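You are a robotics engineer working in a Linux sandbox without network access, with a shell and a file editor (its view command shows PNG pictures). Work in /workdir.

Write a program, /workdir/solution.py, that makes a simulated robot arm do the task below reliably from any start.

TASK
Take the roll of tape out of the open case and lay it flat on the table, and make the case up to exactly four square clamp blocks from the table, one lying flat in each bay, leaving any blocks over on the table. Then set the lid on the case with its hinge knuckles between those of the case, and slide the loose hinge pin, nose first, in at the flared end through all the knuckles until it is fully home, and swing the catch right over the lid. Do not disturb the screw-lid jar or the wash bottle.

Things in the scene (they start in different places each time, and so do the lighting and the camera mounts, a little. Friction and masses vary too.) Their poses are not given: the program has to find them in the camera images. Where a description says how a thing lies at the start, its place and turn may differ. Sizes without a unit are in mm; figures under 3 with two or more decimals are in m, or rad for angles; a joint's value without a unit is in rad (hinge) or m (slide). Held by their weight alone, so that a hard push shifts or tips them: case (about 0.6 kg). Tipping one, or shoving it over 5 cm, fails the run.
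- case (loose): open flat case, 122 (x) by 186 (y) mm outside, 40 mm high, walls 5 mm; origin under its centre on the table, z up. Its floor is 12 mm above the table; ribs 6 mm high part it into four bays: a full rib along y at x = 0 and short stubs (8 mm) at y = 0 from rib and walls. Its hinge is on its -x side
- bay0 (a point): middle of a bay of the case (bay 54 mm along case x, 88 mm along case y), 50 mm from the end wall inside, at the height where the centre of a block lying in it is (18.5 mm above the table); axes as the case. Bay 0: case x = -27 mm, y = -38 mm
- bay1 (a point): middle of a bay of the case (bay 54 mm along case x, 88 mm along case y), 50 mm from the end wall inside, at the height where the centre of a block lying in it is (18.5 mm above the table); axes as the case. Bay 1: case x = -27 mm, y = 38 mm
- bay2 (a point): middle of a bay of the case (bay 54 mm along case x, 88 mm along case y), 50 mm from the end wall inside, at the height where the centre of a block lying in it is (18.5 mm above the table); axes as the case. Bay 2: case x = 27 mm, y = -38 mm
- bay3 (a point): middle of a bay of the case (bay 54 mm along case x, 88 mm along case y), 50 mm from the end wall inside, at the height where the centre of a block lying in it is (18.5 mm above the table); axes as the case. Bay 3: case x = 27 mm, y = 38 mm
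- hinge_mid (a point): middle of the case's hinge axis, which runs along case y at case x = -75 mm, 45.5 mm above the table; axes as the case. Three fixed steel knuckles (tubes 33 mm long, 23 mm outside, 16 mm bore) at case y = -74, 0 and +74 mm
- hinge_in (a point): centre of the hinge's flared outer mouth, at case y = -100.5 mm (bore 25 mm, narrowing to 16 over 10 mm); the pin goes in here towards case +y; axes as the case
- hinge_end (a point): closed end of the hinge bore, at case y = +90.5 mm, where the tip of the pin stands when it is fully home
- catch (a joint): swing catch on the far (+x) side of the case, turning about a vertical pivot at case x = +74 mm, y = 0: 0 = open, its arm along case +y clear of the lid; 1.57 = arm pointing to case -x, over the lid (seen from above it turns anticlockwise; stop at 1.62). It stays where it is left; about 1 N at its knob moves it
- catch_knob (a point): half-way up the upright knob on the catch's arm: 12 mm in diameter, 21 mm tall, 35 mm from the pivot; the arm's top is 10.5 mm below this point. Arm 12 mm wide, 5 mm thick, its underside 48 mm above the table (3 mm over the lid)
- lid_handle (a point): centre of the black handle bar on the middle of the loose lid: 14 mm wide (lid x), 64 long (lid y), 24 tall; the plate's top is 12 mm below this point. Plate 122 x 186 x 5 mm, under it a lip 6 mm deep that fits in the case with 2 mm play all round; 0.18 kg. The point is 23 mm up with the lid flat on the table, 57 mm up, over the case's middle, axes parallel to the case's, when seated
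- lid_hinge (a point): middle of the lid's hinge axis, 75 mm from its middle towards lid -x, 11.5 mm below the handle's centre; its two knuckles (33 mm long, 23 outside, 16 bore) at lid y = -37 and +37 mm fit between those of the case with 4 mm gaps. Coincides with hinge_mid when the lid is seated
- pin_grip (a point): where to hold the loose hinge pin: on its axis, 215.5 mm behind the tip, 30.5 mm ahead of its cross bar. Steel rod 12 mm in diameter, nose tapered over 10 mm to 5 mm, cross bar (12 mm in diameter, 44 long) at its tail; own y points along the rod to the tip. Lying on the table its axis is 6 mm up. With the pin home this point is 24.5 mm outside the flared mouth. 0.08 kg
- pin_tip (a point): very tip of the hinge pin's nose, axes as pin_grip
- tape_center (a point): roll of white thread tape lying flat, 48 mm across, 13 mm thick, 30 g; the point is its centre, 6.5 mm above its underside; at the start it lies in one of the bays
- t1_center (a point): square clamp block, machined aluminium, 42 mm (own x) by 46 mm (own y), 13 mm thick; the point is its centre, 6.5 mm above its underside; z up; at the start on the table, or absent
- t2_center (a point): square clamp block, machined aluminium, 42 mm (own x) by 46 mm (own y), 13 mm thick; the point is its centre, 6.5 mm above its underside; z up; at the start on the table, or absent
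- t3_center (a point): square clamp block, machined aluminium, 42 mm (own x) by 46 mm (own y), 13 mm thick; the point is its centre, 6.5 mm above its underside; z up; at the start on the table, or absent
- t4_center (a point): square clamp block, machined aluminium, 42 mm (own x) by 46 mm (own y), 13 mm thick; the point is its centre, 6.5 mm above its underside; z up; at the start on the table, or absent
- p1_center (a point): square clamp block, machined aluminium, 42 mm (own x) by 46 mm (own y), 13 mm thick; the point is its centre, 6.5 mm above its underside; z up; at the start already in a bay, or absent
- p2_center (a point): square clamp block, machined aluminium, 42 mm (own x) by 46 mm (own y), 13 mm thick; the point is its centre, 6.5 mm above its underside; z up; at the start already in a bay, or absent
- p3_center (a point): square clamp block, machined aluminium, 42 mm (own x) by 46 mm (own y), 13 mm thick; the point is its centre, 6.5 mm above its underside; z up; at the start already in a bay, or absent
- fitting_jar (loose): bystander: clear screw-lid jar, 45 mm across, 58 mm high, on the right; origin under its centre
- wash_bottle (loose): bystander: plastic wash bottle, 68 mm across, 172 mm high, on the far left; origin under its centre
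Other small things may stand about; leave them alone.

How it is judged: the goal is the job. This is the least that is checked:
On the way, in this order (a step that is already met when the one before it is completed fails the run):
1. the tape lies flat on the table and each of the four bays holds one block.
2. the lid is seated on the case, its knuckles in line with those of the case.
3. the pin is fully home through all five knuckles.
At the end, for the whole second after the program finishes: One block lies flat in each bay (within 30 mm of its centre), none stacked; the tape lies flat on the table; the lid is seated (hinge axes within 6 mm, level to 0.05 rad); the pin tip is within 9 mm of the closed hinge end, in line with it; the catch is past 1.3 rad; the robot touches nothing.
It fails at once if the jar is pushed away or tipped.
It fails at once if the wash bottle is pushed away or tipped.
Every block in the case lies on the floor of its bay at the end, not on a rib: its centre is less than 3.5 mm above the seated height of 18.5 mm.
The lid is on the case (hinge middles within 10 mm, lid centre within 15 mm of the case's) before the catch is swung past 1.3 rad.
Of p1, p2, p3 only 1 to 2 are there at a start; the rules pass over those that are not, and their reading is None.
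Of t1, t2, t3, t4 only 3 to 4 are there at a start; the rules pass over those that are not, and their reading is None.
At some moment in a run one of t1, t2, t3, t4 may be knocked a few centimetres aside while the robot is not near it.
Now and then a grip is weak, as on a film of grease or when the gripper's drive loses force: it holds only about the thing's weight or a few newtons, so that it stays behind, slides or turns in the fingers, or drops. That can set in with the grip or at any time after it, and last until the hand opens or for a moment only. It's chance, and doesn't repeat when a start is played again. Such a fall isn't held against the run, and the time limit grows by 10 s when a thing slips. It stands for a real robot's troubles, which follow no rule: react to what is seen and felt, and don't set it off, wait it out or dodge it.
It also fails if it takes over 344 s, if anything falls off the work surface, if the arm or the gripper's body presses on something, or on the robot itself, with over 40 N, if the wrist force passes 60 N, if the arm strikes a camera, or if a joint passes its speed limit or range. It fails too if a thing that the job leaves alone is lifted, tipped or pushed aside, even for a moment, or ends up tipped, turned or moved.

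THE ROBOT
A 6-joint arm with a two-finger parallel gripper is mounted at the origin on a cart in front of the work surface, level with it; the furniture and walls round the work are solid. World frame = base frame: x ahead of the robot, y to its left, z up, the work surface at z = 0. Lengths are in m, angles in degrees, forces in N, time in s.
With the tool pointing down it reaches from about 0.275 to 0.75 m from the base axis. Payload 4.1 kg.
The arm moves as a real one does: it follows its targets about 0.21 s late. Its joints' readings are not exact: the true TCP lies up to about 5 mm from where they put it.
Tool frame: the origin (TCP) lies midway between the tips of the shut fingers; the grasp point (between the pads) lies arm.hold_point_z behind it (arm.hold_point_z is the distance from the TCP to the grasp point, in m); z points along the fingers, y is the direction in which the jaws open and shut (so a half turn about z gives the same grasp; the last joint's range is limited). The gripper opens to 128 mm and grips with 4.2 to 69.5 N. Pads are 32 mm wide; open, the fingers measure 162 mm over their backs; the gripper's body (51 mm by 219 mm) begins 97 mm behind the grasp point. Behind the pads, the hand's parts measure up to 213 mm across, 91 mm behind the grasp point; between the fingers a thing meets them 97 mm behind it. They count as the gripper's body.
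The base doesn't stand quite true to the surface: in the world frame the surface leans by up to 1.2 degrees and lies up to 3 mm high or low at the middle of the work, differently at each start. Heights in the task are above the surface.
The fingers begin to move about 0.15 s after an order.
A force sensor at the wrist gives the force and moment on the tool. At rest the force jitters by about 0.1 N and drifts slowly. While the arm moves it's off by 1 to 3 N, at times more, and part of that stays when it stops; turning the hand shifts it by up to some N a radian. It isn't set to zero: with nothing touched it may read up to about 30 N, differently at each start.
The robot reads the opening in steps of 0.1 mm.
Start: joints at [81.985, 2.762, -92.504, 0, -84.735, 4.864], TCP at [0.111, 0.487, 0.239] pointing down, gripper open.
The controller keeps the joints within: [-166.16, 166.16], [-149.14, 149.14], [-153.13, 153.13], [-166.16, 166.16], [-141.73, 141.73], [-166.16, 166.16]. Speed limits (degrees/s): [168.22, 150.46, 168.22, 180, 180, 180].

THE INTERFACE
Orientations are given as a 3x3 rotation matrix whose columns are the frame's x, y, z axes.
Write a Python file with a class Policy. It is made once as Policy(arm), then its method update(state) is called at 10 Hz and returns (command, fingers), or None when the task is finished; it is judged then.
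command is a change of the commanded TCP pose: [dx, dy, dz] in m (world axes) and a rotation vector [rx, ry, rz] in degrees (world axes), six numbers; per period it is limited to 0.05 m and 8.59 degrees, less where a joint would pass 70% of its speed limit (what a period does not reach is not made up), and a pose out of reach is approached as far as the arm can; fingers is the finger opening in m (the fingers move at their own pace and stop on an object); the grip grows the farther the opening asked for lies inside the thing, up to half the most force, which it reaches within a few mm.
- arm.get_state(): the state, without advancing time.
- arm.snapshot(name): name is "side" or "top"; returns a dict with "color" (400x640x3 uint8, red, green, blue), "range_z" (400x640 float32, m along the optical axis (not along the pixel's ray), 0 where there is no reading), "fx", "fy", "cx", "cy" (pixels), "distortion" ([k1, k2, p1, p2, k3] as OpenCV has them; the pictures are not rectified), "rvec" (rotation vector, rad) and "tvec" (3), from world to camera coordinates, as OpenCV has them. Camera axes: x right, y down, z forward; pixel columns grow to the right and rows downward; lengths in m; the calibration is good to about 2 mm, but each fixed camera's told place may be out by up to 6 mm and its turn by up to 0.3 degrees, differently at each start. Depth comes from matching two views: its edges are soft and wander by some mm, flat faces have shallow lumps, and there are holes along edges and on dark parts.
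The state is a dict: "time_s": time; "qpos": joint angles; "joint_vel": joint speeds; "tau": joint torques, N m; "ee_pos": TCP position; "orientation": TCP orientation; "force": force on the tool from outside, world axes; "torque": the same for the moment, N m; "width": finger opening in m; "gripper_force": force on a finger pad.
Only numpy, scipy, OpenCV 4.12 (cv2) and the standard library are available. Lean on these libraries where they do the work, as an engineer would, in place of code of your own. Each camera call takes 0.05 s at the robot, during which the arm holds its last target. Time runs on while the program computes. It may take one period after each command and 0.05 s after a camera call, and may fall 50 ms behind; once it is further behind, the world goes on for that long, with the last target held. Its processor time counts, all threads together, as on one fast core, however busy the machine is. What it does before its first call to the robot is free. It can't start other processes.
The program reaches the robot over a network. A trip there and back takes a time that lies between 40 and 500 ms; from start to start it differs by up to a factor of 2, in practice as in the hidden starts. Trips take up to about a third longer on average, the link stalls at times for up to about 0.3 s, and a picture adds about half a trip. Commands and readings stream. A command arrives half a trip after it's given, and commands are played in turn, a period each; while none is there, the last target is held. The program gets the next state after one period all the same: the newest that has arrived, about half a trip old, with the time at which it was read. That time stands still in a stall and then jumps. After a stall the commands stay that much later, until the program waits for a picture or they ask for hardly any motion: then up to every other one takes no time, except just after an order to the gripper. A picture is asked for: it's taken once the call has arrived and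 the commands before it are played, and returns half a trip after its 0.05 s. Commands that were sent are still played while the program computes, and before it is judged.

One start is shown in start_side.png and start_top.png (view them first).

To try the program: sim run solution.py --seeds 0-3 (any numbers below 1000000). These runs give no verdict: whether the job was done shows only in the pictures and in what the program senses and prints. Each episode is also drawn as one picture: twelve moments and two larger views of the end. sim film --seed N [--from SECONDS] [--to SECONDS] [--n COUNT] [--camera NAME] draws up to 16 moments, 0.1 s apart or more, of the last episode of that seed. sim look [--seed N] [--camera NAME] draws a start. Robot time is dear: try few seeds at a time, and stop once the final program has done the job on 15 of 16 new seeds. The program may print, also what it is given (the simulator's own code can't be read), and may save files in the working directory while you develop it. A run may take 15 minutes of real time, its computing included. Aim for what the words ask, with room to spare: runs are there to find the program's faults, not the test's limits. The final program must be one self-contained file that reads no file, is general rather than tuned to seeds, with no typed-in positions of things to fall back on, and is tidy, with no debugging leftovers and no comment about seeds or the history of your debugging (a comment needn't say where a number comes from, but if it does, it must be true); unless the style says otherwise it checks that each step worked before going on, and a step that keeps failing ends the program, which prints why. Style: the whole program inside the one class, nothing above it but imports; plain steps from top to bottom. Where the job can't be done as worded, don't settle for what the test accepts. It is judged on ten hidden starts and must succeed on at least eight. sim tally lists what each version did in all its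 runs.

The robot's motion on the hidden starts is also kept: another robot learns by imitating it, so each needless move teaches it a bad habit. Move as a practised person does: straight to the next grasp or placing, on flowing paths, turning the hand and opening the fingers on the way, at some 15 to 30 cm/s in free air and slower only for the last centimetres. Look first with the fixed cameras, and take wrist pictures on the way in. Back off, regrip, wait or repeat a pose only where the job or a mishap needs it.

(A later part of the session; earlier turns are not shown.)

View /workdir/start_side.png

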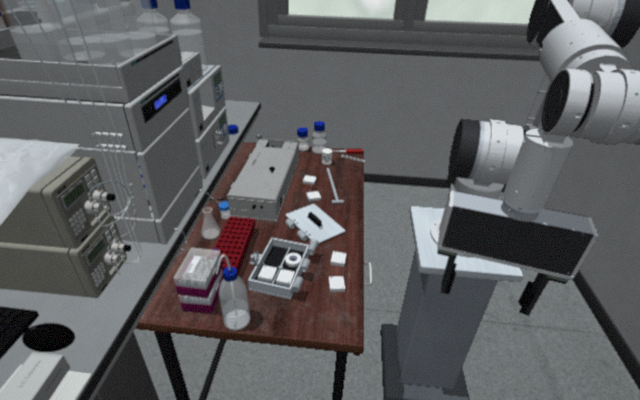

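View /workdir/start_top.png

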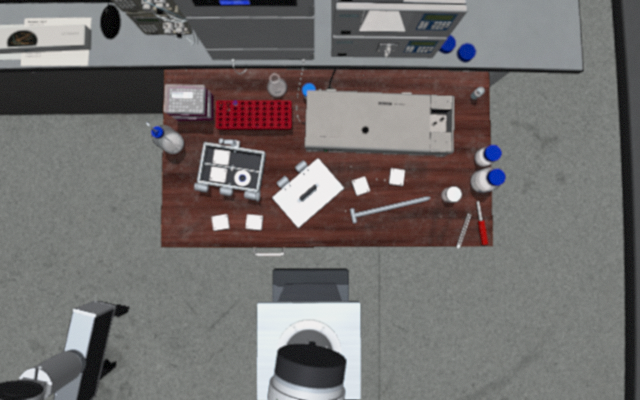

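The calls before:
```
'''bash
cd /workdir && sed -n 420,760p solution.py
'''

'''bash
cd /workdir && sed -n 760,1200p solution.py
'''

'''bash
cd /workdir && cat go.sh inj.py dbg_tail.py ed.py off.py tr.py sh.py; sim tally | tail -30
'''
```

```text
                    room = min(self.gap(obstacles, pose, self.hand_boxes(opening)), play)
                    cost = time + abs(shift) / 10 + max(0, 6 - room) ** 2 / 3
                    if room > 1 and cost < best.cost:
                        best = Record(thing=block, pose=pose, opening=opening, turn=turn, cost=cost,
                                      bay=(inv(self.case.pose) @ seat)[:2, 3])
        if best.cost == np.inf:
            raise self.Mishap("there is no block that the fingers can get at")
        return best

    def plan_free_spot(self):
        """The hand's pose for laying what it holds on bare table, on the way to the next block."""
        camera, here = self.cameras["top"], self.hand()
        spots = camera.bare[::9]
        room = KDTree(self.obstacles(self.held)[:, :2]).query(spots, distance_upper_bound=80)[0]
        edge = np.minimum(spots - camera.low, camera.high - spots).min(1)
        blocks = [b.pose[:2, 3] for b in self.blocks if self.on_table(b)] or [here[:2, 3]]
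        x, y, _ = self.apply(inv(self.case.pose), np.c_[spots, np.zeros(len(spots))]).T
        in_pin_lane = (abs(x - self.HINGE_X) < 55) & (y < self.MOUTH_Y + 25)
        cost = norm(spots - here[:2, 3], axis=1) + cdist(spots, blocks).min(1) + 300 * in_pin_lane
        cost += 25 * np.maximum(0, 65 - np.minimum(room, edge + 10))
        yaw = self.numbers(here @ self.in_hand)[3]
        for spot in spots[np.argsort(cost)[:60]]:
            pose = self.frame(*spot, 0, yaw) @ inv(self.in_hand)
            if self.reachable(pose) and self.room(pose, self.opening + 14, self.held) > 14:
                return pose
        raise self.Mishap("there is no free spot on the table")

    def either_way(self, start, end, height):
        """Of the two like grasps, the one that needs less turning to get from start to end."""
        def turning(grip):
            yaws = [self.sent[3], self.numbers(start @ grip)[3], self.numbers(end @ grip)[3]]
            fits = self.reachable(start @ grip) and self.reachable(end @ grip)
            return abs(np.diff(yaws)) @ (1, 2) + 1000 * (not fits)
        return start @ min((self.frame(z=height, yaw=turn) for turn in (90, -90)), key=turning)

    def reachable(self, pose):
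        wrist = self.apply(pose, (0, 0, 411))
        lean = norm(self.numbers(pose)[4:])
        twist = abs(self.numbers(pose)[3] - self.bearing(pose))
        return 295 < norm(wrist[:2]) < 745 and twist < 160 - 1.5 * lean

    def obstacles(self, but=None):
        things = [self.case, self.catch, self.lid, self.pin, self.tape, *self.blocks]
        return np.vstack([self.clutter] + [self.apply(thing.pose, thing.model.surface)
                                           for thing in things if thing and thing is not but])

    def hand_boxes(self, opening):
        """Centres and half sizes of the body and the fingers."""
        return [self.body] + [((0, side * (opening / 2 + 7.5), 55), (16, 7.5, 55)) for side in (1, -1)]

    def gap(self, points, pose, boxes):
        """Least distance from the points to boxes that move with the pose, negative inside."""
        local, least = self.apply(inv(pose), points), np.inf
        for centre, half in boxes:
            beyond = abs(local - centre) - half
            distance = norm(np.maximum(beyond, 0), axis=1) + np.minimum(beyond.max(1), 0)
            least = distance.min(initial=least)
        return least

    def room(self, pose, opening, but=None, obstacles=None):
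        """Clearance of the hand, and of what it holds, at a pose. The body needs only half as much."""
        obstacles = self.obstacles(but) if obstacles is None else obstacles
        body, *fingers = self.hand_boxes(opening)
        room = min(self.gap(obstacles, pose, fingers), 2 * self.gap(obstacles, pose, [body]))
        if self.held:
            room = min(room, self.gap(obstacles, pose @ self.in_hand, [self.held.model.box]))
        return room

    def cruise_height(self, way, opening, margin, lowest):
        """The least height at which the hand clears everything along a way of pose numbers."""
        obstacles = self.obstacles(self.held)
        for x, y, _, *turns in way:
            near = obstacles[(norm(obstacles[:, :2] - (x, y), axis=1) < 240) & (obstacles[:, 2] > lowest - 60)]
            while lowest < 160 and self.room(self.frame(x, y, lowest, *turns), opening, obstacles=near) < margin:
                lowest += 6
        return lowest

    # ---------------------------------------------------------------- motion

    def travel(self, goal, opening=None, ease=12, margin=16, then=()):
        """Up, across and down to the goal in one sweep, setting the fingers on the way."""
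        start, end = self.numbers(self.hand()), self.numbers(goal)
        count = int(self.duration(end - start, self.FAST) / 0.12) + 2
        way = np.linspace(start, end, count)
        widest = self.opening if opening is None else max(opening, min(self.opening, 70))
        height = self.cruise_height(way, widest, margin, max(min(start[2], 60) + 25, end[2] + 18 + ease))
        way[:, 2] = height
        up, over = self.frame(*way[0]), self.frame(*way[-1])
        path = [(up, self.BRISK)] if height > start[2] else []
        # A thing is set down in an eased grip, so that it yields if it meets anything.
        fingers = (len(path) + 1, self.eased_grip) if self.held else (len(path), opening)
        path += [(over, self.FAST), (self.raised(goal, ease), self.BRISK), (goal, self.SLOW), *then]
        yield from self.move(path, fingers)

    def carry_pin(self, goal, last):
        """Carries the pin to the goal, turning it about its middle on the way, and eases on to last."""
        middle = self.frame(*self.apply(self.in_hand, (0, 90, 0)))
        start, end = self.numbers(self.hand() @ middle, self.sent[3]), self.numbers(goal @ middle)
        share = np.linspace(0, 1, 17)[:, None]
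        shares = np.hstack([1 - (1 - share) ** 2] * 3 + [share] * 3)
        way = np.array([self.numbers(self.frame(*row) @ inv(middle)) for row in start + shares * (end - start)])
        heights = [self.cruise_height([row], self.opening, 12, goal[2, 3]) for row in way[:-1]]
        way[:-1, 2] = np.maximum.accumulate(heights[::-1])[::-1]
        path = [(self.frame(*row), self.FAST if index else self.BRISK) for index, row in enumerate(way)]
        yield from self.move(path + [(last, self.SLOW)])

    def move(self, path, fingers=None, feel=None, guarded=True):
        """Follows (pose, speed) waypoints with the corners rounded off.

        fingers is (n, opening): the opening to ask for once n waypoints are passed. Meeting
        something is a mishap, unless feel gives the forces along the case's axes to stop at;
        short_by then tells how far from the end that was.
        """
        points = np.array([self.sent] + [self.aim(pose) for pose, _ in path])
        legs = [self.duration(leg, speed) for leg, (_, speed) in zip(np.diff(points, axis=0), path)]
        times = np.r_[0, np.cumsum(legs)]
        clock = np.arange(-0.3, times[-1] + 0.4, self.PERIOD / 4)
        window = np.hanning(27)
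        track = np.column_stack([np.interp(clock, times, column) for column in points.T])
        track = ndimage.convolve1d(track, window / window.sum(), axis=0, mode="nearest")
        ticks = list(zip(clock[4::4], track[4::4])) + [(np.inf, points[-1])] * (12 if feel else 0)
        self.short_by, self.load = 0, np.zeros(3)
        for time, numbers in ticks:
            if fingers and time >= times[fingers[0]]:
                self.opening = fingers[1]
            stride = numbers - self.sent
            yield self.command(numbers)
            if not guarded:
                continue
            if self.held and not self.gripping():
                name, self.held = self.held.model.name, None
                yield from self.brake(stride)
                raise self.Mishap(f"the {name} slipped out of the fingers")

            here = self.numbers(self.reading())
            to_go = norm(here[:3] - points[-1, :3])
            if norm(here[:3] - points[0, :3]) > 2:
                self.load += 0.6 * ((self.state["force"] - self.rest_force) @ self.case.pose[:3, :3] - self.load)
            if np.any(abs(self.load) > (feel or 9)):
                self.short_by = to_go
                for step in np.linspace(self.sent, here, 2 + int(self.duration(here - self.sent, 300) * 10))[1:]:
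                    yield self.command(step)
                if feel or to_go < 2.5:
                    return
                raise self.Mishap("the hand met something on its way")
            if time == np.inf and to_go < 0.7:
                return

    def brake(self, stride):
        for share in (0.6, 0.25):
            yield self.command(self.sent + share * stride * (1, 1, 0, 1, 1, 1))

    def duration(self, change, speed):
        return max(norm(change[:3]) / speed, abs(change[3]) / self.TURN_RATE,
                   norm(change[4:]) / self.LEAN_RATE, 1e-3)

    def command(self, numbers):
        old, new = self.table @ self.frame(*self.sent), self.table @ self.frame(*numbers)
        self.sent = np.array(numbers)
        turn = Rotation.from_matrix(new[:3, :3] @ old[:3, :3].T).as_rotvec(degrees=True)
        return np.r_[(new[:3, 3] - old[:3, 3]) / 1000, turn], self.opening / 1000

    def gripping(self):
        return self.state["width"] * 1000 > self.opening + 0.15 or self.state["gripper_force"] > 0.5

    def grip(self, thing, size):
        """Closes firmly on a thing, taking pictures meanwhile. A grip that feels slack is taken again."""
        for tries_left in (2, 1, 0):
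            self.opening = size - 8
            yield self.command(self.sent)
            self.look(free=False)
            yield from self.await_fingers()
            width = self.state["width"] * 1000
            missed = abs(width - size) > 6
            if not missed and (self.state["gripper_force"] > 20 or not tries_left):
                break
            self.opening = max(size, width) + 6
            for _ in range(4):
                yield self.command(self.sent)
            if missed:
                raise self.Mishap(f"the fingers did not get the {thing.model.name}")
        self.held, self.eased_grip, self.in_hand = thing, width - 0.2, inv(self.hand()) @ thing.pose
        if thing is not self.catch:
            self.in_hand[1, 3] = 0  # The jaws centre it between them.

    def await_fingers(self):
        """Holds still for as long as the fingers are moving."""
        width = np.inf
        while self.state["gripper_force"] < 20 and width - self.state["width"] > 0.0002:
            width = self.state["width"]
            yield self.command(self.sent)

    def release(self, play):
        """Opens the fingers, taking pictures meanwhile."""
        thing, self.held = self.held, None
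        self.opening = self.state["width"] * 1000 + play
        yield self.command(self.sent)
        self.look()
        thing.pose = self.hand() @ self.in_hand

    # ---------------------------------------------------------------- where the hand is

    def reading(self):
        """The hand's pose according to the joints."""
        pose = np.eye(4)
        pose[:3, :3], pose[:3, 3] = self.state["orientation"] @ self.FLIP, self.state["ee_pos"] * 1000
        return inv(self.table) @ pose

    def offset(self, place):
        """Seen minus read position of the hand: a Gaussian process through the sightings."""
        def kernel(a, b):
            distance = cdist(a, b, "sqeuclidean")
            return 100 + 9 * np.exp(-distance / 700 ** 2) + 0.4 * np.exp(-distance / 150 ** 2)
        places, offsets, variances = map(np.array, zip(*self.sightings))
        prior, link = kernel(places, places), kernel([place], places)[0]
        return np.array([link @ np.linalg.solve(prior + np.diag(variance), offset)
                         for offset, variance in zip(offsets.T, variances.T)])

    def hand(self):
        """Where the last command puts the hand."""
        return self.frame(*self.offset(self.sent[:3])) @ self.frame(*self.sent)

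    def aim(self, pose):
        """The numbers to command for the hand to get to a pose."""
        return self.numbers(pose) - np.r_[self.offset(pose[:3, 3]), 0, 0, 0]

    def look(self, free=True):
        """Takes both pictures with the arm at rest, and notes where they show the hand."""
        top, early = self.picture("top"), self.arm.get_state()
        side, self.state = self.picture("side"), self.arm.get_state()
        if norm(early["ee_pos"] - self.state["ee_pos"]) > 0.001:
            top, self.state = self.picture("top"), self.arm.get_state()
        self.pictures = top, side
        if free:
            self.sent, self.rest_force = self.numbers(self.reading()), self.state["force"]
        self.sight_hand()

    def sight_hand(self):
        read = self.reading()
        place = read[:3, 3]
        guess, spread, reach = (self.offset(place), 3, 2.5) if self.sightings else (np.zeros(3), 10, 10)
        fit = self.fit(self.pictures, self.hand_edges, self.frame(*guess) @ read, (spread,) * 3 + (0.2, 0, 0), reach)
        if fit.support > 0.55:
            self.sightings.append((place, fit.pose[:3, 3] - place, 0.15 + fit.variance))

    def sight_held(self, spread):
        """Measures how the held thing sits in the fingers."""
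        hand = self.hand()
        fit = self.fit(self.pictures, self.held.model.edges, hand @ self.in_hand, spread, reach=5)
        if fit.support < 0.55:
            raise self.Mishap(f"the {self.held.model.name} has shifted in the fingers")
        self.in_hand = inv(hand) @ fit.pose

    # ---------------------------------------------------------------- finding things

    def mark_things(self, top):
        """Notes for each pixel its point in space and how far it lies inside a low thing."""
        camera = top.camera
        top.points = self.cloud(top)
        height = top.points[..., 2]
        over_table = np.all((top.points[..., :2] > camera.low - 30) & (top.points[..., :2] < camera.high + 30), 2)
        grey = np.where(height > 9, top.redness < 1.4, top.redness < 1.2)
        things = ndimage.binary_fill_holes(over_table & grey & (height > -5) & (height < 85))
        pixel = camera.pose[2, 3] / camera.matrix[0, 0]
        top.inset = cv2.distanceTransform(things.astype(np.uint8), cv2.DIST_L2, 5) * pixel
        top.inset[things] *= KDTree(self.clutter).query(top.points[things], distance_upper_bound=11)[0] > 10

    def find_case(self, top):
        """Finds the case by its rim, or by the lid if that lies in it, and the catch on it."""
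        pose = self.lid.pose
        if self.case and abs(pose[2, 3] - self.LID_SEAT) < 2.5 and pose[2, 2] > 0.9995:
            self.shift_case(self.frame(*pose[:2, 3], 0, self.numbers(pose)[3]), play=2)
            self.find_knob()
            return
        for pose in self.search(top, self.case_model.sketch, top.inset > 48, range(0, 360, 3), 0.42, z=0):
            self.case = Record(model=self.case_model, pose=self.fit([top], self.case_model.edges, pose).pose)
            poses = map(self.catch_pose, range(-4, 30))
            pose = max(poses, key=lambda pose: self.contrast(top, self.catch_model.edges, pose))
            self.catch = Record(model=self.catch_model, pose=pose)
            return
        if not self.case:
            raise self.Mishap("the case is not to be seen")

    def follow_case(self, reach=2):
        """Updates the case's pose if it has been shoved, going by its rim or by the lid in it."""
        edges, height, play = self.case_model.edges, 0, 1.2
        if self.lid_seated():
            edges, height, play = self.lid_model.edges, self.LID_SEAT, 2
        fit = self.fit(self.pictures, edges, self.raised(self.case.pose, height), (20, 20, 0, 5, 0, 0), reach)
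        if fit.support > 0.65 and fit.shown > 0.4:
            self.shift_case(self.raised(fit.pose, -height), play)
            if height:
                self.lid.pose = fit.pose

    def shift_case(self, pose, play):
        """Takes on a new pose for the case and what is fixed to it, if it differs by more than play."""
        x, y, _, yaw = self.numbers(inv(self.case.pose) @ pose, 0)[:4]
        if norm((x, y, 1.5 * yaw)) > play:
            shift = pose @ inv(self.case.pose)
            for thing in [self.case, self.catch] + [self.pin] * (self.pin_depth() is not None):
                thing.pose = shift @ thing.pose

    def find_lid(self, top):
        model = self.lid_model
        for pose in self.search(top, model.sketch, top.inset > 45, range(0, 360, 3), 0.3):
            for _ in range(2):
                pose = self.settle(top, model, self.fit([top], model.edges, pose).pose)
            if pose[2, 3] > 1 and self.sightings:
                return Record(model=model, pose=self.fit(self.pictures, model.edges, pose, (5, 5, 1, 5, 0.3, 0.3)).pose)
            return Record(model=model, pose=self.fit([top], model.edges, pose).pose)
        raise self.Mishap("the lid is not to be seen")

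    def find_pin(self, top):
        """Finds the pin on the table, propped on something, or sticking out of the hinge."""
        model, camera = self.pin_model, top.camera
        where = (top.inset > 4) & (top.inset < 16) & (top.points[..., 2] < 65) & (top.grey > 90)
        pose = next(self.search(top, model.sketch, where, range(0, 360, 2), 0.4, z=6), None)
        if pose is None:
            raise self.Mishap("the pin is not to be seen")
        fit = self.fit([top], model.edges, pose)
        pose = fit.pose if fit.support > 0.8 else self.fit([top], model.tail, pose, (5, 5, 0, 0.5, 0, 0)).pose
        ridge = cv2.dilate(top.points[..., 2], np.ones((3, 3)))

        def axis_point(along):
            """Depth flattens so thin a rod, which is made up for here."""
            points = self.apply(pose, [(0, along + step, 0) for step in (0, -8, -4, 4, 8)])
            seen = np.median(self.sample(ridge, self.project(camera, points)))
            return self.on_ray(camera, points[0], np.interp(seen, (15, 16, 42, 60), (6, 13, 45, 62)))

        tail, ahead = axis_point(-30.5), axis_point(170)
        knuckle = self.apply(self.case.pose, (self.HINGE_X, self.MOUTH_Y + 15, self.HINGE_Z - 1))
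        across, along, _ = self.apply(inv(pose), self.on_ray(camera, knuckle, 6))
        if abs(across) < 12 and 25 < along < 225 and axis_point(along - 32)[2] > 25:
            outside, inside = along + 30.5, max(self.PIN_REACH - along, 1)
            tail = self.on_ray(camera, tail, np.clip(tail[2], 43.5 - 4 * outside / inside, 44.5))
            ahead = knuckle
            if inside > 100:
                ahead = self.apply(self.case.pose, (self.HINGE_X, 0, self.HINGE_Z - 1))
        x, y, z = heading = (ahead - tail) / norm(ahead - tail)
        return Record(model=model, pose=self.frame(*tail + 30.5 * heading, *np.degrees([np.arctan2(-x, y), np.arcsin(z)])))
```

```text

    def find_tape(self, top):
        model = self.tape_model
        for pose in self.search(top, model.sketch, top.inset > 15, [0], 0.6):
            pose = self.settle(top, model, self.fit([top], model.edges, pose).pose)
            return Record(model=model, pose=self.fit([top], model.edges, pose).pose)

    def find_blocks(self, top):
        """The blocks that show, and those known to lie in bays that something may now cover."""
        model, blocks = self.block_model, []
        where = (top.inset > 15) & (cv2.erode(top.grey, np.ones((7, 7))) > 80) & (top.points[..., 2] < 50)
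        x, y, z = np.moveaxis(self.apply(inv(self.case.pose), top.points), 2, 0)
        where &= (x > -50) | (z < 22)  # A knuckle on its bracket can pass for a block.
        for pose in self.search(top, model.sketch, where, range(0, 180, 6), 0.62):
            pose = self.settle(top, model, self.fit([top], model.edges, pose).pose)
            fits = [self.fit([top], model.edges, pose @ self.frame(yaw=turn), reach=1) for turn in (0, 90)]
            fit = min(fits, key=lambda fit: fit.error)
            if fit.support > 0.85 and fit.error < 0.3:
                blocks.append(Record(model=model, pose=fit.pose))
        hidden = [old for old in filter(self.bay_of, self.blocks)
                  if all(norm((old.pose - new.pose)[:3, 3] * (1, 1, 3)) > 30 for new in blocks)]
        return blocks + hidden

    def find_fallen(self, top, model):
        """Finds by its height a white thing that has fallen among other white things."""
        where = (top.inset > 0) & (top.grey > 80) & (top.points[..., 2] > 8)
        floor = self.apply(self.case.pose, self.grid(112, 176, self.FLOOR + 1))
        where[where] = KDTree(np.vstack([self.obstacles(), floor])).query(top.points[where])[0] > 8
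        labels, count = ndimage.label(ndimage.binary_opening(where, np.ones((5, 5))))
        if not count or not self.sightings:
            return None
        points = top.points[labels == np.bincount(labels.ravel())[1:].argmax() + 1]
        (x, y), _, yaw = cv2.minAreaRect(points[:, :2].astype(np.float32))
        pose = self.frame(x, y, np.median(points[:, 2]) - 13, yaw)
        return Record(model=model, pose=self.settle(top, model, pose))

    def find_knob(self):
        """Updates the catch from where its knob stands up over the lid."""
        points = np.vstack([self.cloud(picture).reshape(-1, 3) for picture in self.pictures])
        x, y, z = self.apply(inv(self.catch_pose(0)), points).T
        knob = (abs(np.hypot(x, y) - 35) < 12) & (z > 58) & (z < 80) & (x < 12) & (y > -15)
        if knob.sum() < 4:
            raise self.Mishap("the catch's knob is not to be seen")
        self.catch.pose = self.catch_pose(np.degrees(np.arctan2(-x[knob].mean(), y[knob].mean())))

    def find_clutter(self):
        """Points on everything that stands on the table and is no part of the job."""
        top, side = self.pictures
        wood = (top.redness > 1.25) & (top.redness < 2.5)
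        tall = self.cloud(side).reshape(-1, 3)
        points = np.vstack([top.points[top.points[..., 2] > np.where(wood, 15, 4)], tall[tall[:, 2] > 105]])
        points = points[np.all((points > (*top.camera.low, 0)) & (points < (*top.camera.high + 30, 230)), axis=1)]
        points = points[np.unique(points // 8 @ (1, 1e3, 1e6), return_index=True)[1]]
        known = np.vstack([self.obstacles(), self.apply(self.case.pose, self.grid(122, 186, 0))])
        apart = KDTree(known[:, :2]).query(points[:, :2], distance_upper_bound=15)[0] > 14
        return points[apart | (points[:, 2] > 95)]

    def settle(self, top, model, pose):
        """Gives a flat thing's pose the height and tilt that the top camera's depth shows."""
        camera, thickness = top.camera, model.face[0, 2]
        columns, rows = self.project(camera, self.apply(pose, model.face)).round().astype(int).T
        points, middle = top.points[rows, columns], self.apply(pose, (0, 0, thickness))
        terms = np.c_[points[:, :2] - middle[:2], np.ones(len(points))]
        *slope, height = least_squares(lambda w: terms @ w - points[:, 2], (0, 0, np.median(points[:, 2])),
                                       lambda w: terms.copy(), loss="cauchy", f_scale=2).x

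        # Depth is lumpy: a thing that is hardly above the floor lies on it, one hardly tilted is level.
        if model is self.lid_model:
            floor, doubt = 0, 3
        else:
            floor, doubt = self.FLOOR * self.over_case(middle), 6
        if height < floor + thickness + doubt:
            slope, height = (0, 0), floor + thickness
        elif norm(slope) * np.ptp(model.face[:, 0]) < doubt:
            slope = (0, 0)
        tilt = np.clip(np.degrees(np.arctan([slope[1], -slope[0]])), -25, 25)
        face = self.frame(*self.on_ray(camera, middle, height), 0, *tilt)
        return face @ self.frame(z=-thickness, yaw=self.numbers(pose)[3])

    def search(self, top, edges, where, yaws, least, z=None):
        """Yields rough level poses, best first, at which the edges show in the top picture."""
        camera, width = top.camera, top.grey.shape[1]
        rows, columns = np.nonzero(where)
        origins = (rows * width + columns)[:, None]
        level = np.median(edges[:, 0, 2])
        shade = np.log(top.grey + 10)
        centre = self.project(camera, np.r_[camera.pose[:2, 3], level])
        scores = []
        for yaw in yaws:
            pixels, normals = self.outline(camera, edges, self.frame(*camera.pose[:2, 3], 0, yaw))
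            bright, dark = (shade.take(origins + np.rint(pixels - centre + side * normals).astype(int) @ (1, width),
                                       mode="clip") for side in (0.9, -1.2))
            scores.append(np.clip(bright - dark, -0.6, 0.6).mean(1) / 0.6)
        score, turn = np.max(scores, 0), np.argmax(scores, 0)
        while score.max(initial=0) > least:
            best = score.argmax()
            row, column = rows[best], columns[best]
            patch = top.points[row - 5:row + 6, column - 5:column + 6, 2]
            height = np.median(patch) if z is None else z + level
            x, y, _ = self.on_ray(camera, self.apply(camera.pose, camera.rays[row, column]), height)
            yield self.frame(x, y, height - level, yaws[turn[best]])
            score[np.hypot(rows - row, columns - column) < 8] = 0

    # ---------------------------------------------------------------- edge fitting

    def fit(self, pictures, edges, pose, spread=(10, 10, 0, 10, 0, 0), reach=3):
        """Moves a pose until its edges lie on those in the pictures, up to reach pixels off.

        spread is the doubt in the pose's own x, y, z, yaw and tilts. Of the result, shown is the
        share of the edges in view, summed over the pictures, and support the share of those found.
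        """
        spread = np.array(spread, float)
        for reach, loss in ((reach, "soft_l1"), (1, "cauchy")):
            matches = [m for m in (self.match(picture, edges, pose, reach) for picture in pictures) if m]
            shown = sum(match.shown for match in matches)
            matches = [match for match in matches if len(match.points)]
            if not matches:
                return Record(pose=pose, support=0, shown=shown / len(edges), error=np.inf)

            def misses(change):
                moved, glare = pose @ self.frame(*(change[:6] * spread)), 0.1 * change[6]
                return np.concatenate([
                    np.sum((self.project(m.camera, self.apply(moved, m.points)) - m.pixels) * m.normals, axis=1)
                    - glare for m in matches] + [0.5 * change])

            base = misses(np.zeros(7))
            slopes = np.column_stack([(misses(step) - base) / 0.01 for step in 0.01 * np.eye(7)])
            result = least_squares(lambda change: base + slopes @ change, np.zeros(7), lambda _: slopes.copy(),
                                   loss=loss, f_scale=0.4, ftol=1e-4)
            pose = pose @ self.frame(*(result.x[:6] * spread))
        miss = abs(result.fun[:-7])
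        found = slopes[:-7][miss < 1]
        to_place = pose[:3, :3] * spread[:3]
        covariance = to_place @ inv(found.T @ found + np.eye(7))[:3, :3] @ to_place.T
        return Record(pose=pose, support=len(found) / shown, shown=shown / len(edges), error=miss.mean(),
                      variance=np.diag(covariance))

    def match(self, picture, edges, pose, reach):
        """Finds, for each edge point in view, the step in brightness that belongs to it."""
        edges = self.in_view(picture, edges, pose)
        if len(edges) < 5:
            return None
        pixels, normals = self.outline(picture.camera, edges, pose)
        steps = np.arange(-1.5 * reach - 2, 1.5 * reach + 2.1, 0.25)
        line = pixels[:, None] + steps[:, None] * normals[:, None]
        bright, dark = (self.sample(picture.light, line + side * normals[:, None]) for side in (0.7, -0.7))
        rise = bright - dark
        contrast = rise / (bright + dark + 0.02)

        # The shift that suits the whole outline first, then each point's own peak close to it.
        shifts = np.mgrid[-reach:reach + 0.1:0.5, -reach:reach + 0.1:0.5].reshape(2, -1)
        index = np.rint((normals @ shifts - steps[0]) / 0.25).astype(int)
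        scores = np.take_along_axis(np.tanh(2.5 * contrast), index, 1).mean(0) - 0.003 * np.hypot(*shifts)
        near = abs(steps - steps[index[:, scores.argmax()], None]) <= 1.5
        peak, rows = np.where(near, rise, -1).argmax(1), np.arange(len(edges))
        weight = np.maximum(rise - 0.6 * rise[rows, peak, None], 1e-6) * (abs(steps - steps[peak, None]) <= 1.25)
        pixels = pixels + (weight @ steps / weight.sum(1))[:, None] * normals
        good = contrast[rows, peak] > 0.12
        return Record(camera=picture.camera, shown=len(edges), points=edges[good, 0], pixels=pixels[good],
                      normals=normals[good])

    def in_view(self, picture, edges, pose):
        camera = picture.camera
        points = self.apply(pose, edges[:, 0])
        sight = points - camera.pose[:3, 3]
        facing = -np.sum(sight * (edges[:, 2] @ pose[:3, :3].T), axis=1) / norm(sight, axis=1)
        pixels = self.project(camera, points)
        inside = np.all((pixels > 4) & (pixels < np.array(picture.grey.shape[::-1]) - 5), axis=1)
        unhidden = self.sample(picture.nearest, pixels.round()) > sight @ camera.pose[:3, 2] - 35
        return edges[(facing > 0.25) & inside & unhidden]

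    def contrast(self, picture, edges, pose):
        pixels, normals = self.outline(picture.camera, edges, pose)
        return np.mean(self.sample(picture.light, pixels + normals) - self.sample(picture.light, pixels - normals))

    def outline(self, camera, edges, pose):
        """The edge points as pixels, and unit steps from them to the bright side."""
        pixels = self.project(camera, self.apply(pose, edges[:, 0]))
        along = self.project(camera, self.apply(pose, edges[:, 0] + edges[:, 1])) - pixels
        along /= norm(along, axis=1, keepdims=True)
        return pixels, np.c_[along[:, 1], -along[:, 0]]

    # ---------------------------------------------------------------- cameras

    def picture(self, name):
        shot = self.arm.snapshot(name)
        depth = shot["range_z"] * 1000
        red, green, _ = cv2.split(shot["color"].astype(np.float32))
        redness = cv2.blur(red, (3, 3)) / (cv2.blur(green, (3, 3)) + 1)
        if name not in self.cameras:
            self.cameras[name] = self.level_camera(shot, depth, (redness > 1.2) & (redness < 2.5))
        nearest = cv2.erode(np.where(depth > 0, depth, np.float32(1e4)), np.ones((3, 3)))
        return Record(camera=self.cameras[name], grey=green, light=(green / 255) ** 2.2, redness=redness,
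                      depth=depth, nearest=nearest)

    def level_camera(self, shot, depth, wood):
        """The camera's model, with its height and tilt taken from the wooden table top."""
        matrix = np.array([[shot["fx"], 0, shot["cx"]], [0, shot["fy"], shot["cy"]], [0, 0, 1]])
        pixels = np.dstack(np.indices(depth.shape, float)[::-1]).reshape(-1, 1, 2)
        rays = cv2.undistortPoints(pixels, matrix, shot["distortion"]).reshape(*depth.shape, 2)
        rays = np.dstack([rays, np.ones(depth.shape)])
        view = np.eye(4)
        view[:3, :3], view[:3, 3] = cv2.Rodrigues(shot["rvec"])[0], shot["tvec"] * 1000
        wood = ndimage.binary_erosion(wood, iterations=3) & (depth > 0)
        points = self.apply(inv(view), rays[wood] * depth[wood, None])
        terms, plane = np.c_[points[:, :2], np.ones(len(points))], np.zeros(3)
        for band in (30, 12, 7, 6):
            flat = abs(points[:, 2] - terms @ plane) < band
            plane = np.linalg.lstsq(terms[flat], points[flat, 2], rcond=None)[0]
        table = self.frame(0, 0, plane[2], 0, np.degrees(plane[1]), -np.degrees(plane[0]))
        bare = self.apply(inv(table), points[flat])[:, :2]
        low, high = np.percentile(bare, (0.2, 99.8), axis=0)
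        return Record(matrix=matrix, distortion=shot["distortion"], rays=rays, pose=inv(view @ table),
                      table=table, bare=bare, low=low, high=high)

    def align_cameras(self, side):
        """Slides the side camera over the table until it sees case and lid where the top one does."""
        relative = self.in_case(self.lid)
        lid = self.lid_model.edges @ relative[:3, :3].T
        lid[:, 0] += relative[:3, 3]
        edges = np.vstack([self.case_model.edges, lid])
        fit = self.fit([side], edges, self.case.pose, (10, 10, 0, 0.3, 0, 0), reach=9)
        side.camera.pose = self.case.pose @ inv(fit.pose) @ side.camera.pose

    def cloud(self, picture):
        return self.apply(picture.camera.pose, picture.camera.rays * cv2.medianBlur(picture.depth, 3)[..., None])

    @staticmethod
    def on_ray(camera, point, height):
        """The point at a given height on the camera's line of sight to a point."""
        ray = point - camera.pose[:3, 3]
        return point + ray * (height - point[2]) / ray[2]

    @staticmethod
    def project(camera, points):
        local = ((points - camera.pose[:3, 3]) @ camera.pose[:3, :3]).reshape(-1, 3)
        return cv2.projectPoints(local, np.zeros(3), np.zeros(3), camera.matrix, camera.distortion)[0][:, 0]

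    @staticmethod
    def sample(image, pixels):
        return ndimage.map_coordinates(image, [pixels[..., 1], pixels[..., 0]], order=1, mode="nearest")

    # ---------------------------------------------------------------- shapes

    def make_models(self):
        """Each model has edges to fit, a sketch to search for, surface points to keep clear of,
        and, for things that are carried, a box round it and its height when lying on the table."""
        line, box, ring, grid = self.line_edges, self.box_edges, self.ring_edges, self.grid

        def knuckles(z, places):
            return np.vstack([line([(-66, y + 16.5, z), (-85.5, y + 16.5, z), (-85.5, y - 16.5, z),
                                    (-66, y - 16.5, z)]) for y in places])

        # Blur makes the thin rim look about a millimetre wider on either side.
        rim = np.vstack([box(124, 188, 40), box(110, 174, 40, dark=True)])
        self.case_model = Record(
            name="case", edges=rim, sketch=np.vstack([rim[::4], knuckles(45.5, (-74, 0, 74))[::2]]),
            surface=np.vstack([box(122, 186, 40)[:, 0], box(112, 176, 40)[:, 0], grid(23, 194, 57, -75, -3),
                               grid(12, 12, 56, 74)]))
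        self.catch_model = Record(
            name="catch", edges=np.vstack([ring(6, 74, y=35), line([(6, 6, 53), (6, 28, 53)])]), rest=0,
            box=((0, 35, 63.5), (6, 6, 10.5)), surface=np.vstack([grid(12, 35, 53, 0, 17), grid(12, 12, 74, 0, 35)]))

        plate, handle = box(122, 186, 11), box(14, 64, 35, dark=True)
        self.lid_model = Record(
            name="lid", edges=plate, sketch=np.vstack([plate[::4], knuckles(11.5, (-37, 37)), handle]),
            face=np.vstack([grid(32, 170, 11, x) for x in (-36, 36)]), rest=0, box=((-13, 0, 12), (74, 93, 12)),
            surface=np.vstack([grid(122, 186, 11), grid(14, 64, 35), grid(23, 107, 23, -75)]))

        # Shading makes the round rod look about a millimetre thinner on either side.
        rod = line([(5, -22, 0), (5, 205, 0), (2, 215, 0), (-2, 215, 0), (-5, 205, 0), (-5, -22, 0)])
        bar = line([(-9, -25.5, 0), (-22, -25.5, 0), (-22, -35.5, 0), (22, -35.5, 0), (22, -25.5, 0), (9, -25.5, 0)])
        self.pin_model = Record(
            name="pin", edges=np.vstack([rod, bar]), sketch=np.vstack([rod[::4], bar]), rest=6,
            tail=np.vstack([rod[rod[:, 0, 1] < 0], bar]),
            box=((0, 90, 0), (10, 127, 6)), surface=np.vstack([grid(12, 252, 6, 0, 90), grid(44, 12, 6, 0, -30.5)]))

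        block = box(42, 46, 13)
        self.block_model = Record(name="block", edges=block, sketch=block, face=grid(30, 34, 13, step=3),
                                  surface=grid(42, 46, 13), rest=0, box=((0, 0, 6.5), (21, 23, 6.5)))
        tape = ring(24, 13)
        self.tape_model = Record(name="tape", edges=tape, sketch=np.vstack([tape, ring(-10, 13)]),
                                 face=np.vstack([ring(r, 13)[:, 0] for r in (16, 19)]),
                                 surface=np.vstack([tape[:, 0], grid(30, 30, 13)]), rest=0,
                                 box=((0, 0, 6.5), (22, 22, 6.5)))

        # The hand's body: a bright top, and a black panel on either side.
        half = np.vstack([line([(23, 32, 214.3), (23, 103.4, 214.3)]), line([(-23, 103.4, 214.3), (-23, 32, 214.3)]),
                          line([(23, 109.3, 214.3), (-23, 109.3, 214.3)]),
                          line([(25.7, 103.4, 214.3), (25.7, 103.4, 125.7), (25.7, -103.4, 125.7),
                                (25.7, -103.4, 214.3)], (1, 0, 0))])
        self.hand_edges = np.vstack([half, half * (-1, -1, 1)])
        self.body = ((0, 0, 159), (25.5, 109.5, 56))

    @staticmethod
    def line_edges(corners, face=(0, 0, 1)):
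        """Rows of (point, direction, face normal) along a line that has the bright side on its left."""
        corners, rows = np.array(corners, float), []
        for a, b in zip(corners, corners[1:]):
            for point in np.linspace(a, b, max(3, int(norm(b - a) / 4) + 1))[1:-1]:
                rows.append([point, (b - a) / norm(b - a), face])
        return np.array(rows, float)

    def box_edges(self, width, length, z, dark=False):
        corners = [(i * width / 2, j * length / 2, z) for i, j in ((1, -1), (1, 1), (-1, 1), (-1, -1), (1, -1))]
        return self.line_edges(corners[::-1] if dark else corners)

    def ring_edges(self, radius, z, y=0):
        """A bright disc, or a dark one if the radius is negative."""
        turn = np.linspace(0, 2 * np.pi, int(abs(radius) * 1.5) + 4) * np.sign(radius)
        return self.line_edges(np.c_[radius * np.cos(turn), y + radius * np.sin(turn), np.full(len(turn), z)])

    @staticmethod
    def grid(width, length, z, x=0, y=0, step=7):
        xs, ys = (np.linspace(-size / 2, size / 2, int(size / step) + 2) for size in (width, length))
        return np.array(list(product(x + xs, y + ys, [z])))

    # ---------------------------------------------------------------- poses

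    @staticmethod
    def frame(x=0, y=0, z=0, yaw=0, about_x=0, about_y=0):
        pose = np.eye(4)
        pose[:3, :3] = Rotation.from_euler("ZXY", (yaw, about_x, about_y), degrees=True).as_matrix()
        pose[:3, 3] = x, y, z
        return pose

    def numbers(self, pose, near=None):
        """The inverse of frame. The yaw is the one nearest to near, or to the wrist's mid-range."""
        near = self.bearing(pose) if near is None else near
        yaw, *tilt = Rotation.from_matrix(pose[:3, :3]).as_euler("ZXY", degrees=True)
        return np.r_[pose[:3, 3], near + (yaw - near + 180) % 360 - 180, tilt]

    @staticmethod
    def bearing(pose):
        """The hand's yaw at a place when the last joint is at zero."""
        return np.degrees(np.arctan2(pose[1, 3], pose[0, 3])) + 5

    @staticmethod
    def apply(pose, points):
        return np.asarray(points, float) @ pose[:3, :3].T + pose[:3, 3]

    def raised(self, pose, height):
        return self.frame(z=height) @ pose
```

```text
#!/bin/bash
# usage: go.sh seeds [extra tail]
cd /workdir; cat solution.py dbg_tail.py $2 > dbg.py; sim run dbg.py --seeds $1 > last.log
python3 - <<'P'
import re,os
from ld import load
t=open('last.log').read()
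for m in re.finditer(r'seed (\d+): (?:(?!seed \d).)*?LOG (\S+)',t,re.S):
    os.rename(m[2],f'data/r{m[1]}.pkl'); open(f'data/r{m[1]}.txt','w').write('\n'.join(load(m[1])['txt'])+'\n')
print(re.sub(r'  printed:\n|\(forces smoothed.*?limit\)','',t))
P
_Dbg=Policy
class Policy(_Dbg):
    PLAN={'tape':[('drop',.8,1.5)],'block':[('drop',.9,1.7),None,('drop',1.0,2.2)],'lid':[('drop',1.2,2.6)],'pin':[('drop',1.,2.),('sag',.9,1.3),('in',10,90)]}
    def inject(s,r):
        if r is None: return r
        if not hasattr(s,'n'): s.n=Counter(); s.was=None; s.ev=None; s.left=0; s.rng=np.random.default_rng(int(s.case.pose[0,3]))
        t=s.state['time_s']
        if s.held is not s.was:
            s.was=s.held; s.ev=None; s.k=0
            if s.held:
                nm=s.held.model.name; pl=s.PLAN.get(nm,[]); i=s.n[nm]; s.n[nm]+=1
                if i<len(pl) and pl[i]: s.ev=(pl[i][0],s.rng.uniform(*pl[i][1:]))
        if s.ev:
            s.k+=.1; kind,v=s.ev
            go=s.k>v if kind!='in' else s.apply(inv(s.case.pose)@s.hand()@s.in_hand,(0,215.5,0))[1]>-100+v
            if go: s.ev=None; s.left=8; s.w=s.state['width']+.004 if kind!='sag' else .01185; s.say('INJECT',kind,v)
        if s.left: s.left-=1; return r[0],s.w
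        return r

import pickle as _pk, time as _tm, sys as _sys, traceback as _tb
np.set_printoptions(precision=1,suppress=True,linewidth=200)
_Base=Policy
class _L(list):
    f=None; pend=[]
    def __init__(s,k): s.k=k
    def append(s,x):
        super().append(None); _L.pend.append((s.k,x))
        if _L.f is None and s.k=='pics':
            fn='data/run_%.6f.pkl'%abs(x[1]['tvec'][0]); print('LOG',fn,flush=True); _L.f=open(fn,'wb')
        if _L.f:
            for p in _L.pend: _pk.dump(p,_L.f)
            _L.pend=[]; _L.f.flush()
class _Arm:
    def __init__(s,a): s.a=a; s.pics=_L('pics'); s.ev=_L('ev')
    def snapshot(s,n):
        r=s.a.snapshot(n); s.pics.append((n,dict(r,range_z=(r['range_z'][100:330,:520]*1e4).clip(0,65000).astype('u2'),color=r['color'][100:330,:520]) if len(s.pics)>1 else r,s.a.get_state())); s.ev.append(('pic',len(s.pics)-1)); return r
    def get_state(s):
        r=s.a.get_state(); s.ev.append(('get',r)); return r
class Policy(_Base):
    def __init__(s,arm):
        super().__init__(_Arm(arm)); s.log=_L('log'); s.txt=_L('txt'); s.fits=_L('fits'); s.misc=_L('misc')
    def say(s,*a): s.txt.append('%.1f '%s.state['time_s']+' '.join(str(round(float(x),2)) if isinstance(x,(float,np.floating)) else str(x) for x in a))
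    def update(s,st):
        s.arm.ev.append(('upd',st))
        try: r=super().update(st)
        except Exception: print(_tb.format_exc()); r=None
        r=s.inject(r)
        s.log.append((st,getattr(s,'sent',None),s.opening,s.held.model.name if s.held else '',getattr(s,'rest_force',None)))
        return r
    def inject(s,r): return r
    def fit(s,pics,edges,pose,*a,**k):
        f=super().fit(pics,edges,pose,*a,**k); fr=_sys._getframe(1); who=fr.f_code.co_name
        if who in('still_there','sight_held','sight_hand','follow_case','align_cameras','check_pin'):
            nm=fr.f_locals['thing'].model.name if who=='still_there' else ''
            s.say(' #%d'%len(s.fits),who,nm,'d',s.numbers(inv(pose)@f.pose,0),'incase',s.numbers(inv(s.case.pose)@f.pose,0),'sup',f.support,'shown',f.shown,'err',f.error,np.sqrt(f.variance) if who=='sight_hand' and f.support else '')
            s.fits.append((len(s.arm.pics),edges,f.pose))
        return f
    def grip(s,t,*a,**k):
        s.say('GRIP',t.model.name,s.sent,'catch',s.numbers(s.in_case(s.catch),45)[3]); yield from super().grip(t,*a,**k); s.say(' w',s.state['width']*1e3,'F',s.state['gripper_force'],'in_hand',s.numbers(s.in_hand,0),s.state['force']-s.rest_force)
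    def release(s,*a):
        s.say('RELEASE',s.sent,'w',s.state['width']*1e3,'F',s.state['gripper_force'],'short',s.short_by); yield from super().release(*a); s.say(' force',s.state['force']-s.rest_force)
    def find_knob(s):
        super().find_knob(); s.say('KNOB',s.numbers(s.in_case(s.catch),45)[3])
    def stand_back(s):
        s.say('MISHAP',_sys.exc_info()[1]); print('  at',s.state['time_s']); yield from super().stand_back()
    def find_things(s):
        try: return super().find_things()
        finally:
            for t in [s.case,s.lid,s.pin,s.tape,*s.blocks]:
                if t and s.case: s.say('FOUND',t.model.name,s.numbers(t.pose,0),s.numbers(s.in_case(t),0))
            s.misc.append(dict(cams={k:{a:b for a,b in vars(c).items() if a not in('rays','bare')} for k,c in s.cameras.items()},case=s.case.pose,table=s.table))
def rep(*pairs,fn='/workdir/solution.py'):
    s=open(fn).read()
    for a,b in zip(pairs[::2],pairs[1::2]):
        assert s.count(a)==1,(s.count(a),a)
        s=s.replace(a,b)
    open(fn,'w').write(s)
def meth(name,text,fn='/workdir/solution.py'):
    import re
    s=open(fn).read()
    m=re.search(r'    def %s\(.*?(?=\n    (def |@|# ---)|\Z)'%name,s,re.S)
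    s=s[:m.start()]+(text.strip('\n')+'\n' if text else '')+s[m.end()+(0 if text else 1):]
    open(fn,'w').write(s)
import numpy as np,cv2
from numpy.linalg import inv
np.set_printoptions(precision=1,suppress=True,linewidth=220)
from solution import Policy
from ld import load
class A:
    def __init__(s,d): s.d=d; s.i=0
    def snapshot(s,n):
        k=s.d['pics'][s.i+(n=='side')]; assert k[0]==n; return k[1]
    def get_state(s): return s.d['pics'][s.i+1][2]
def start(n):
    d=load(n); p=Policy(A(d)); p.state=d['log'][0][0]; p.find_things(); return p,d
def at(p,t):
    P=p.arm.d['pics']; p.arm.i=min((i for i in range(len(P)-1) if P[i][0]=='top' and P[i+1][0]=='side'),key=lambda i:abs(P[i+1][2]['time_s']-t))
    p.pictures=p.picture('top'),p.picture('side'); p.state=p.arm.get_state()
import sys,numpy as np
from ld import load
from solution import Policy
np.set_printoptions(precision=1,suppress=True,linewidth=200)
d=load(sys.argv[1]); a,b=map(float,sys.argv[2:4]); T=np.linalg.inv(d['misc'][0].get('table',d['misc'][0]['cams']['top']['table']))
for st,sent,op,held,f0 in d['log'][::int(sys.argv[4]) if len(sys.argv)>4 else 1]:
    if a<=st['time_s']<=b: print('%.2f'%st['time_s'],sent[:4],Policy.apply(T,st['ee_pos']*1e3),'F',st['force']-f0,'%.1f %.1f %.1f'%(op,st['width']*1e3,st['gripper_force']),held)
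import sys,numpy as np,cv2
from ld import load
from solution import Policy,Record
# sh.py seed t0 t1 [fit numbers...]
d=load(sys.argv[1]); a,b=map(float,sys.argv[2:4]); fits=[d['fits'][int(k)] for k in sys.argv[4:]]; cams=d['misc'][0]['cams']; rows=[]
for i in range(0,len(d['pics'])-1):
    if d['pics'][i][0]!='top' or d['pics'][i+1][0]!='side' or not a<=d['pics'][i+1][2]['time_s']<=b: continue
    row=[]
    for (n,r,st),(x0,y0,w,h) in zip(d['pics'][i:i+2],((135,105,380,170),(215,150,170,170))):
        im=cv2.resize(r['color'][y0:y0+h,x0:x0+w,::-1],None,fx=3,fy=3,interpolation=cv2.INTER_CUBIC)
        for k,e,P in fits:
            if k==i+2:
                for u in (Policy.project(Record(**cams[n]),Policy.apply(P,e[:,0]))-[x0,y0]+.5)*3: cv2.circle(im,tuple(u.astype(int)),0,(0,255,0))
        cv2.putText(im,'%.1f'%st['time_s'],(5,20),0,.7,(0,255,255),2); row.append(im)
    rows.append(np.hstack(row))
cv2.imwrite('m.png',np.vstack(rows[:4]))
version 1, cap.py: 12 runs, on seeds 0-11; peak wrist force 0 N, highest fall 0 mm, largest shift of a thing to be left alone 0 mm
version 2, exp1.py: 1 runs, on seeds 1; peak wrist force 33 N, highest fall 0 mm, largest shift of a thing to be left alone 3 mm
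version 3, exp2.py: 3 runs, on seeds 2-3,7; peak wrist force 37 N, highest fall 0 mm, largest shift of a thing to be left alone 0 mm
version 4, dbg.py: 1 runs, on seeds 3; peak wrist force 61 N, highest fall 0 mm, largest shift of a thing to be left alone 0 mm
version 5, dbg.py: 1 runs, on seeds 3; peak wrist force 61 N, highest fall 0 mm, largest shift of a thing to be left alone 0 mm
version 6, dbg.py: 1 runs, on seeds 3; peak wrist force 29 N, highest fall 0 mm, largest shift of a thing to be left alone 0 mm
version 7, dbg.py: 2 runs, on seeds 3-4; peak wrist force 47 N, highest fall 13 mm, largest shift of a thing to be left alone 0 mm
version 8, dbg.py: 4 runs, on seeds 0-3; peak wrist force 35 N, highest fall 0 mm, largest shift of a thing to be left alone 0 mm
version 9, dbg.py: 4 runs, on seeds 5-8; peak wrist force 21 N, highest fall 0 mm, largest shift of a thing to be left alone 0 mm
version 10, dbg.py: 4 runs, on seeds 9-12; peak wrist force 67 N, highest fall 56 mm, largest shift of a thing to be left alone 0 mm
The program as it stands hasn't run.
```

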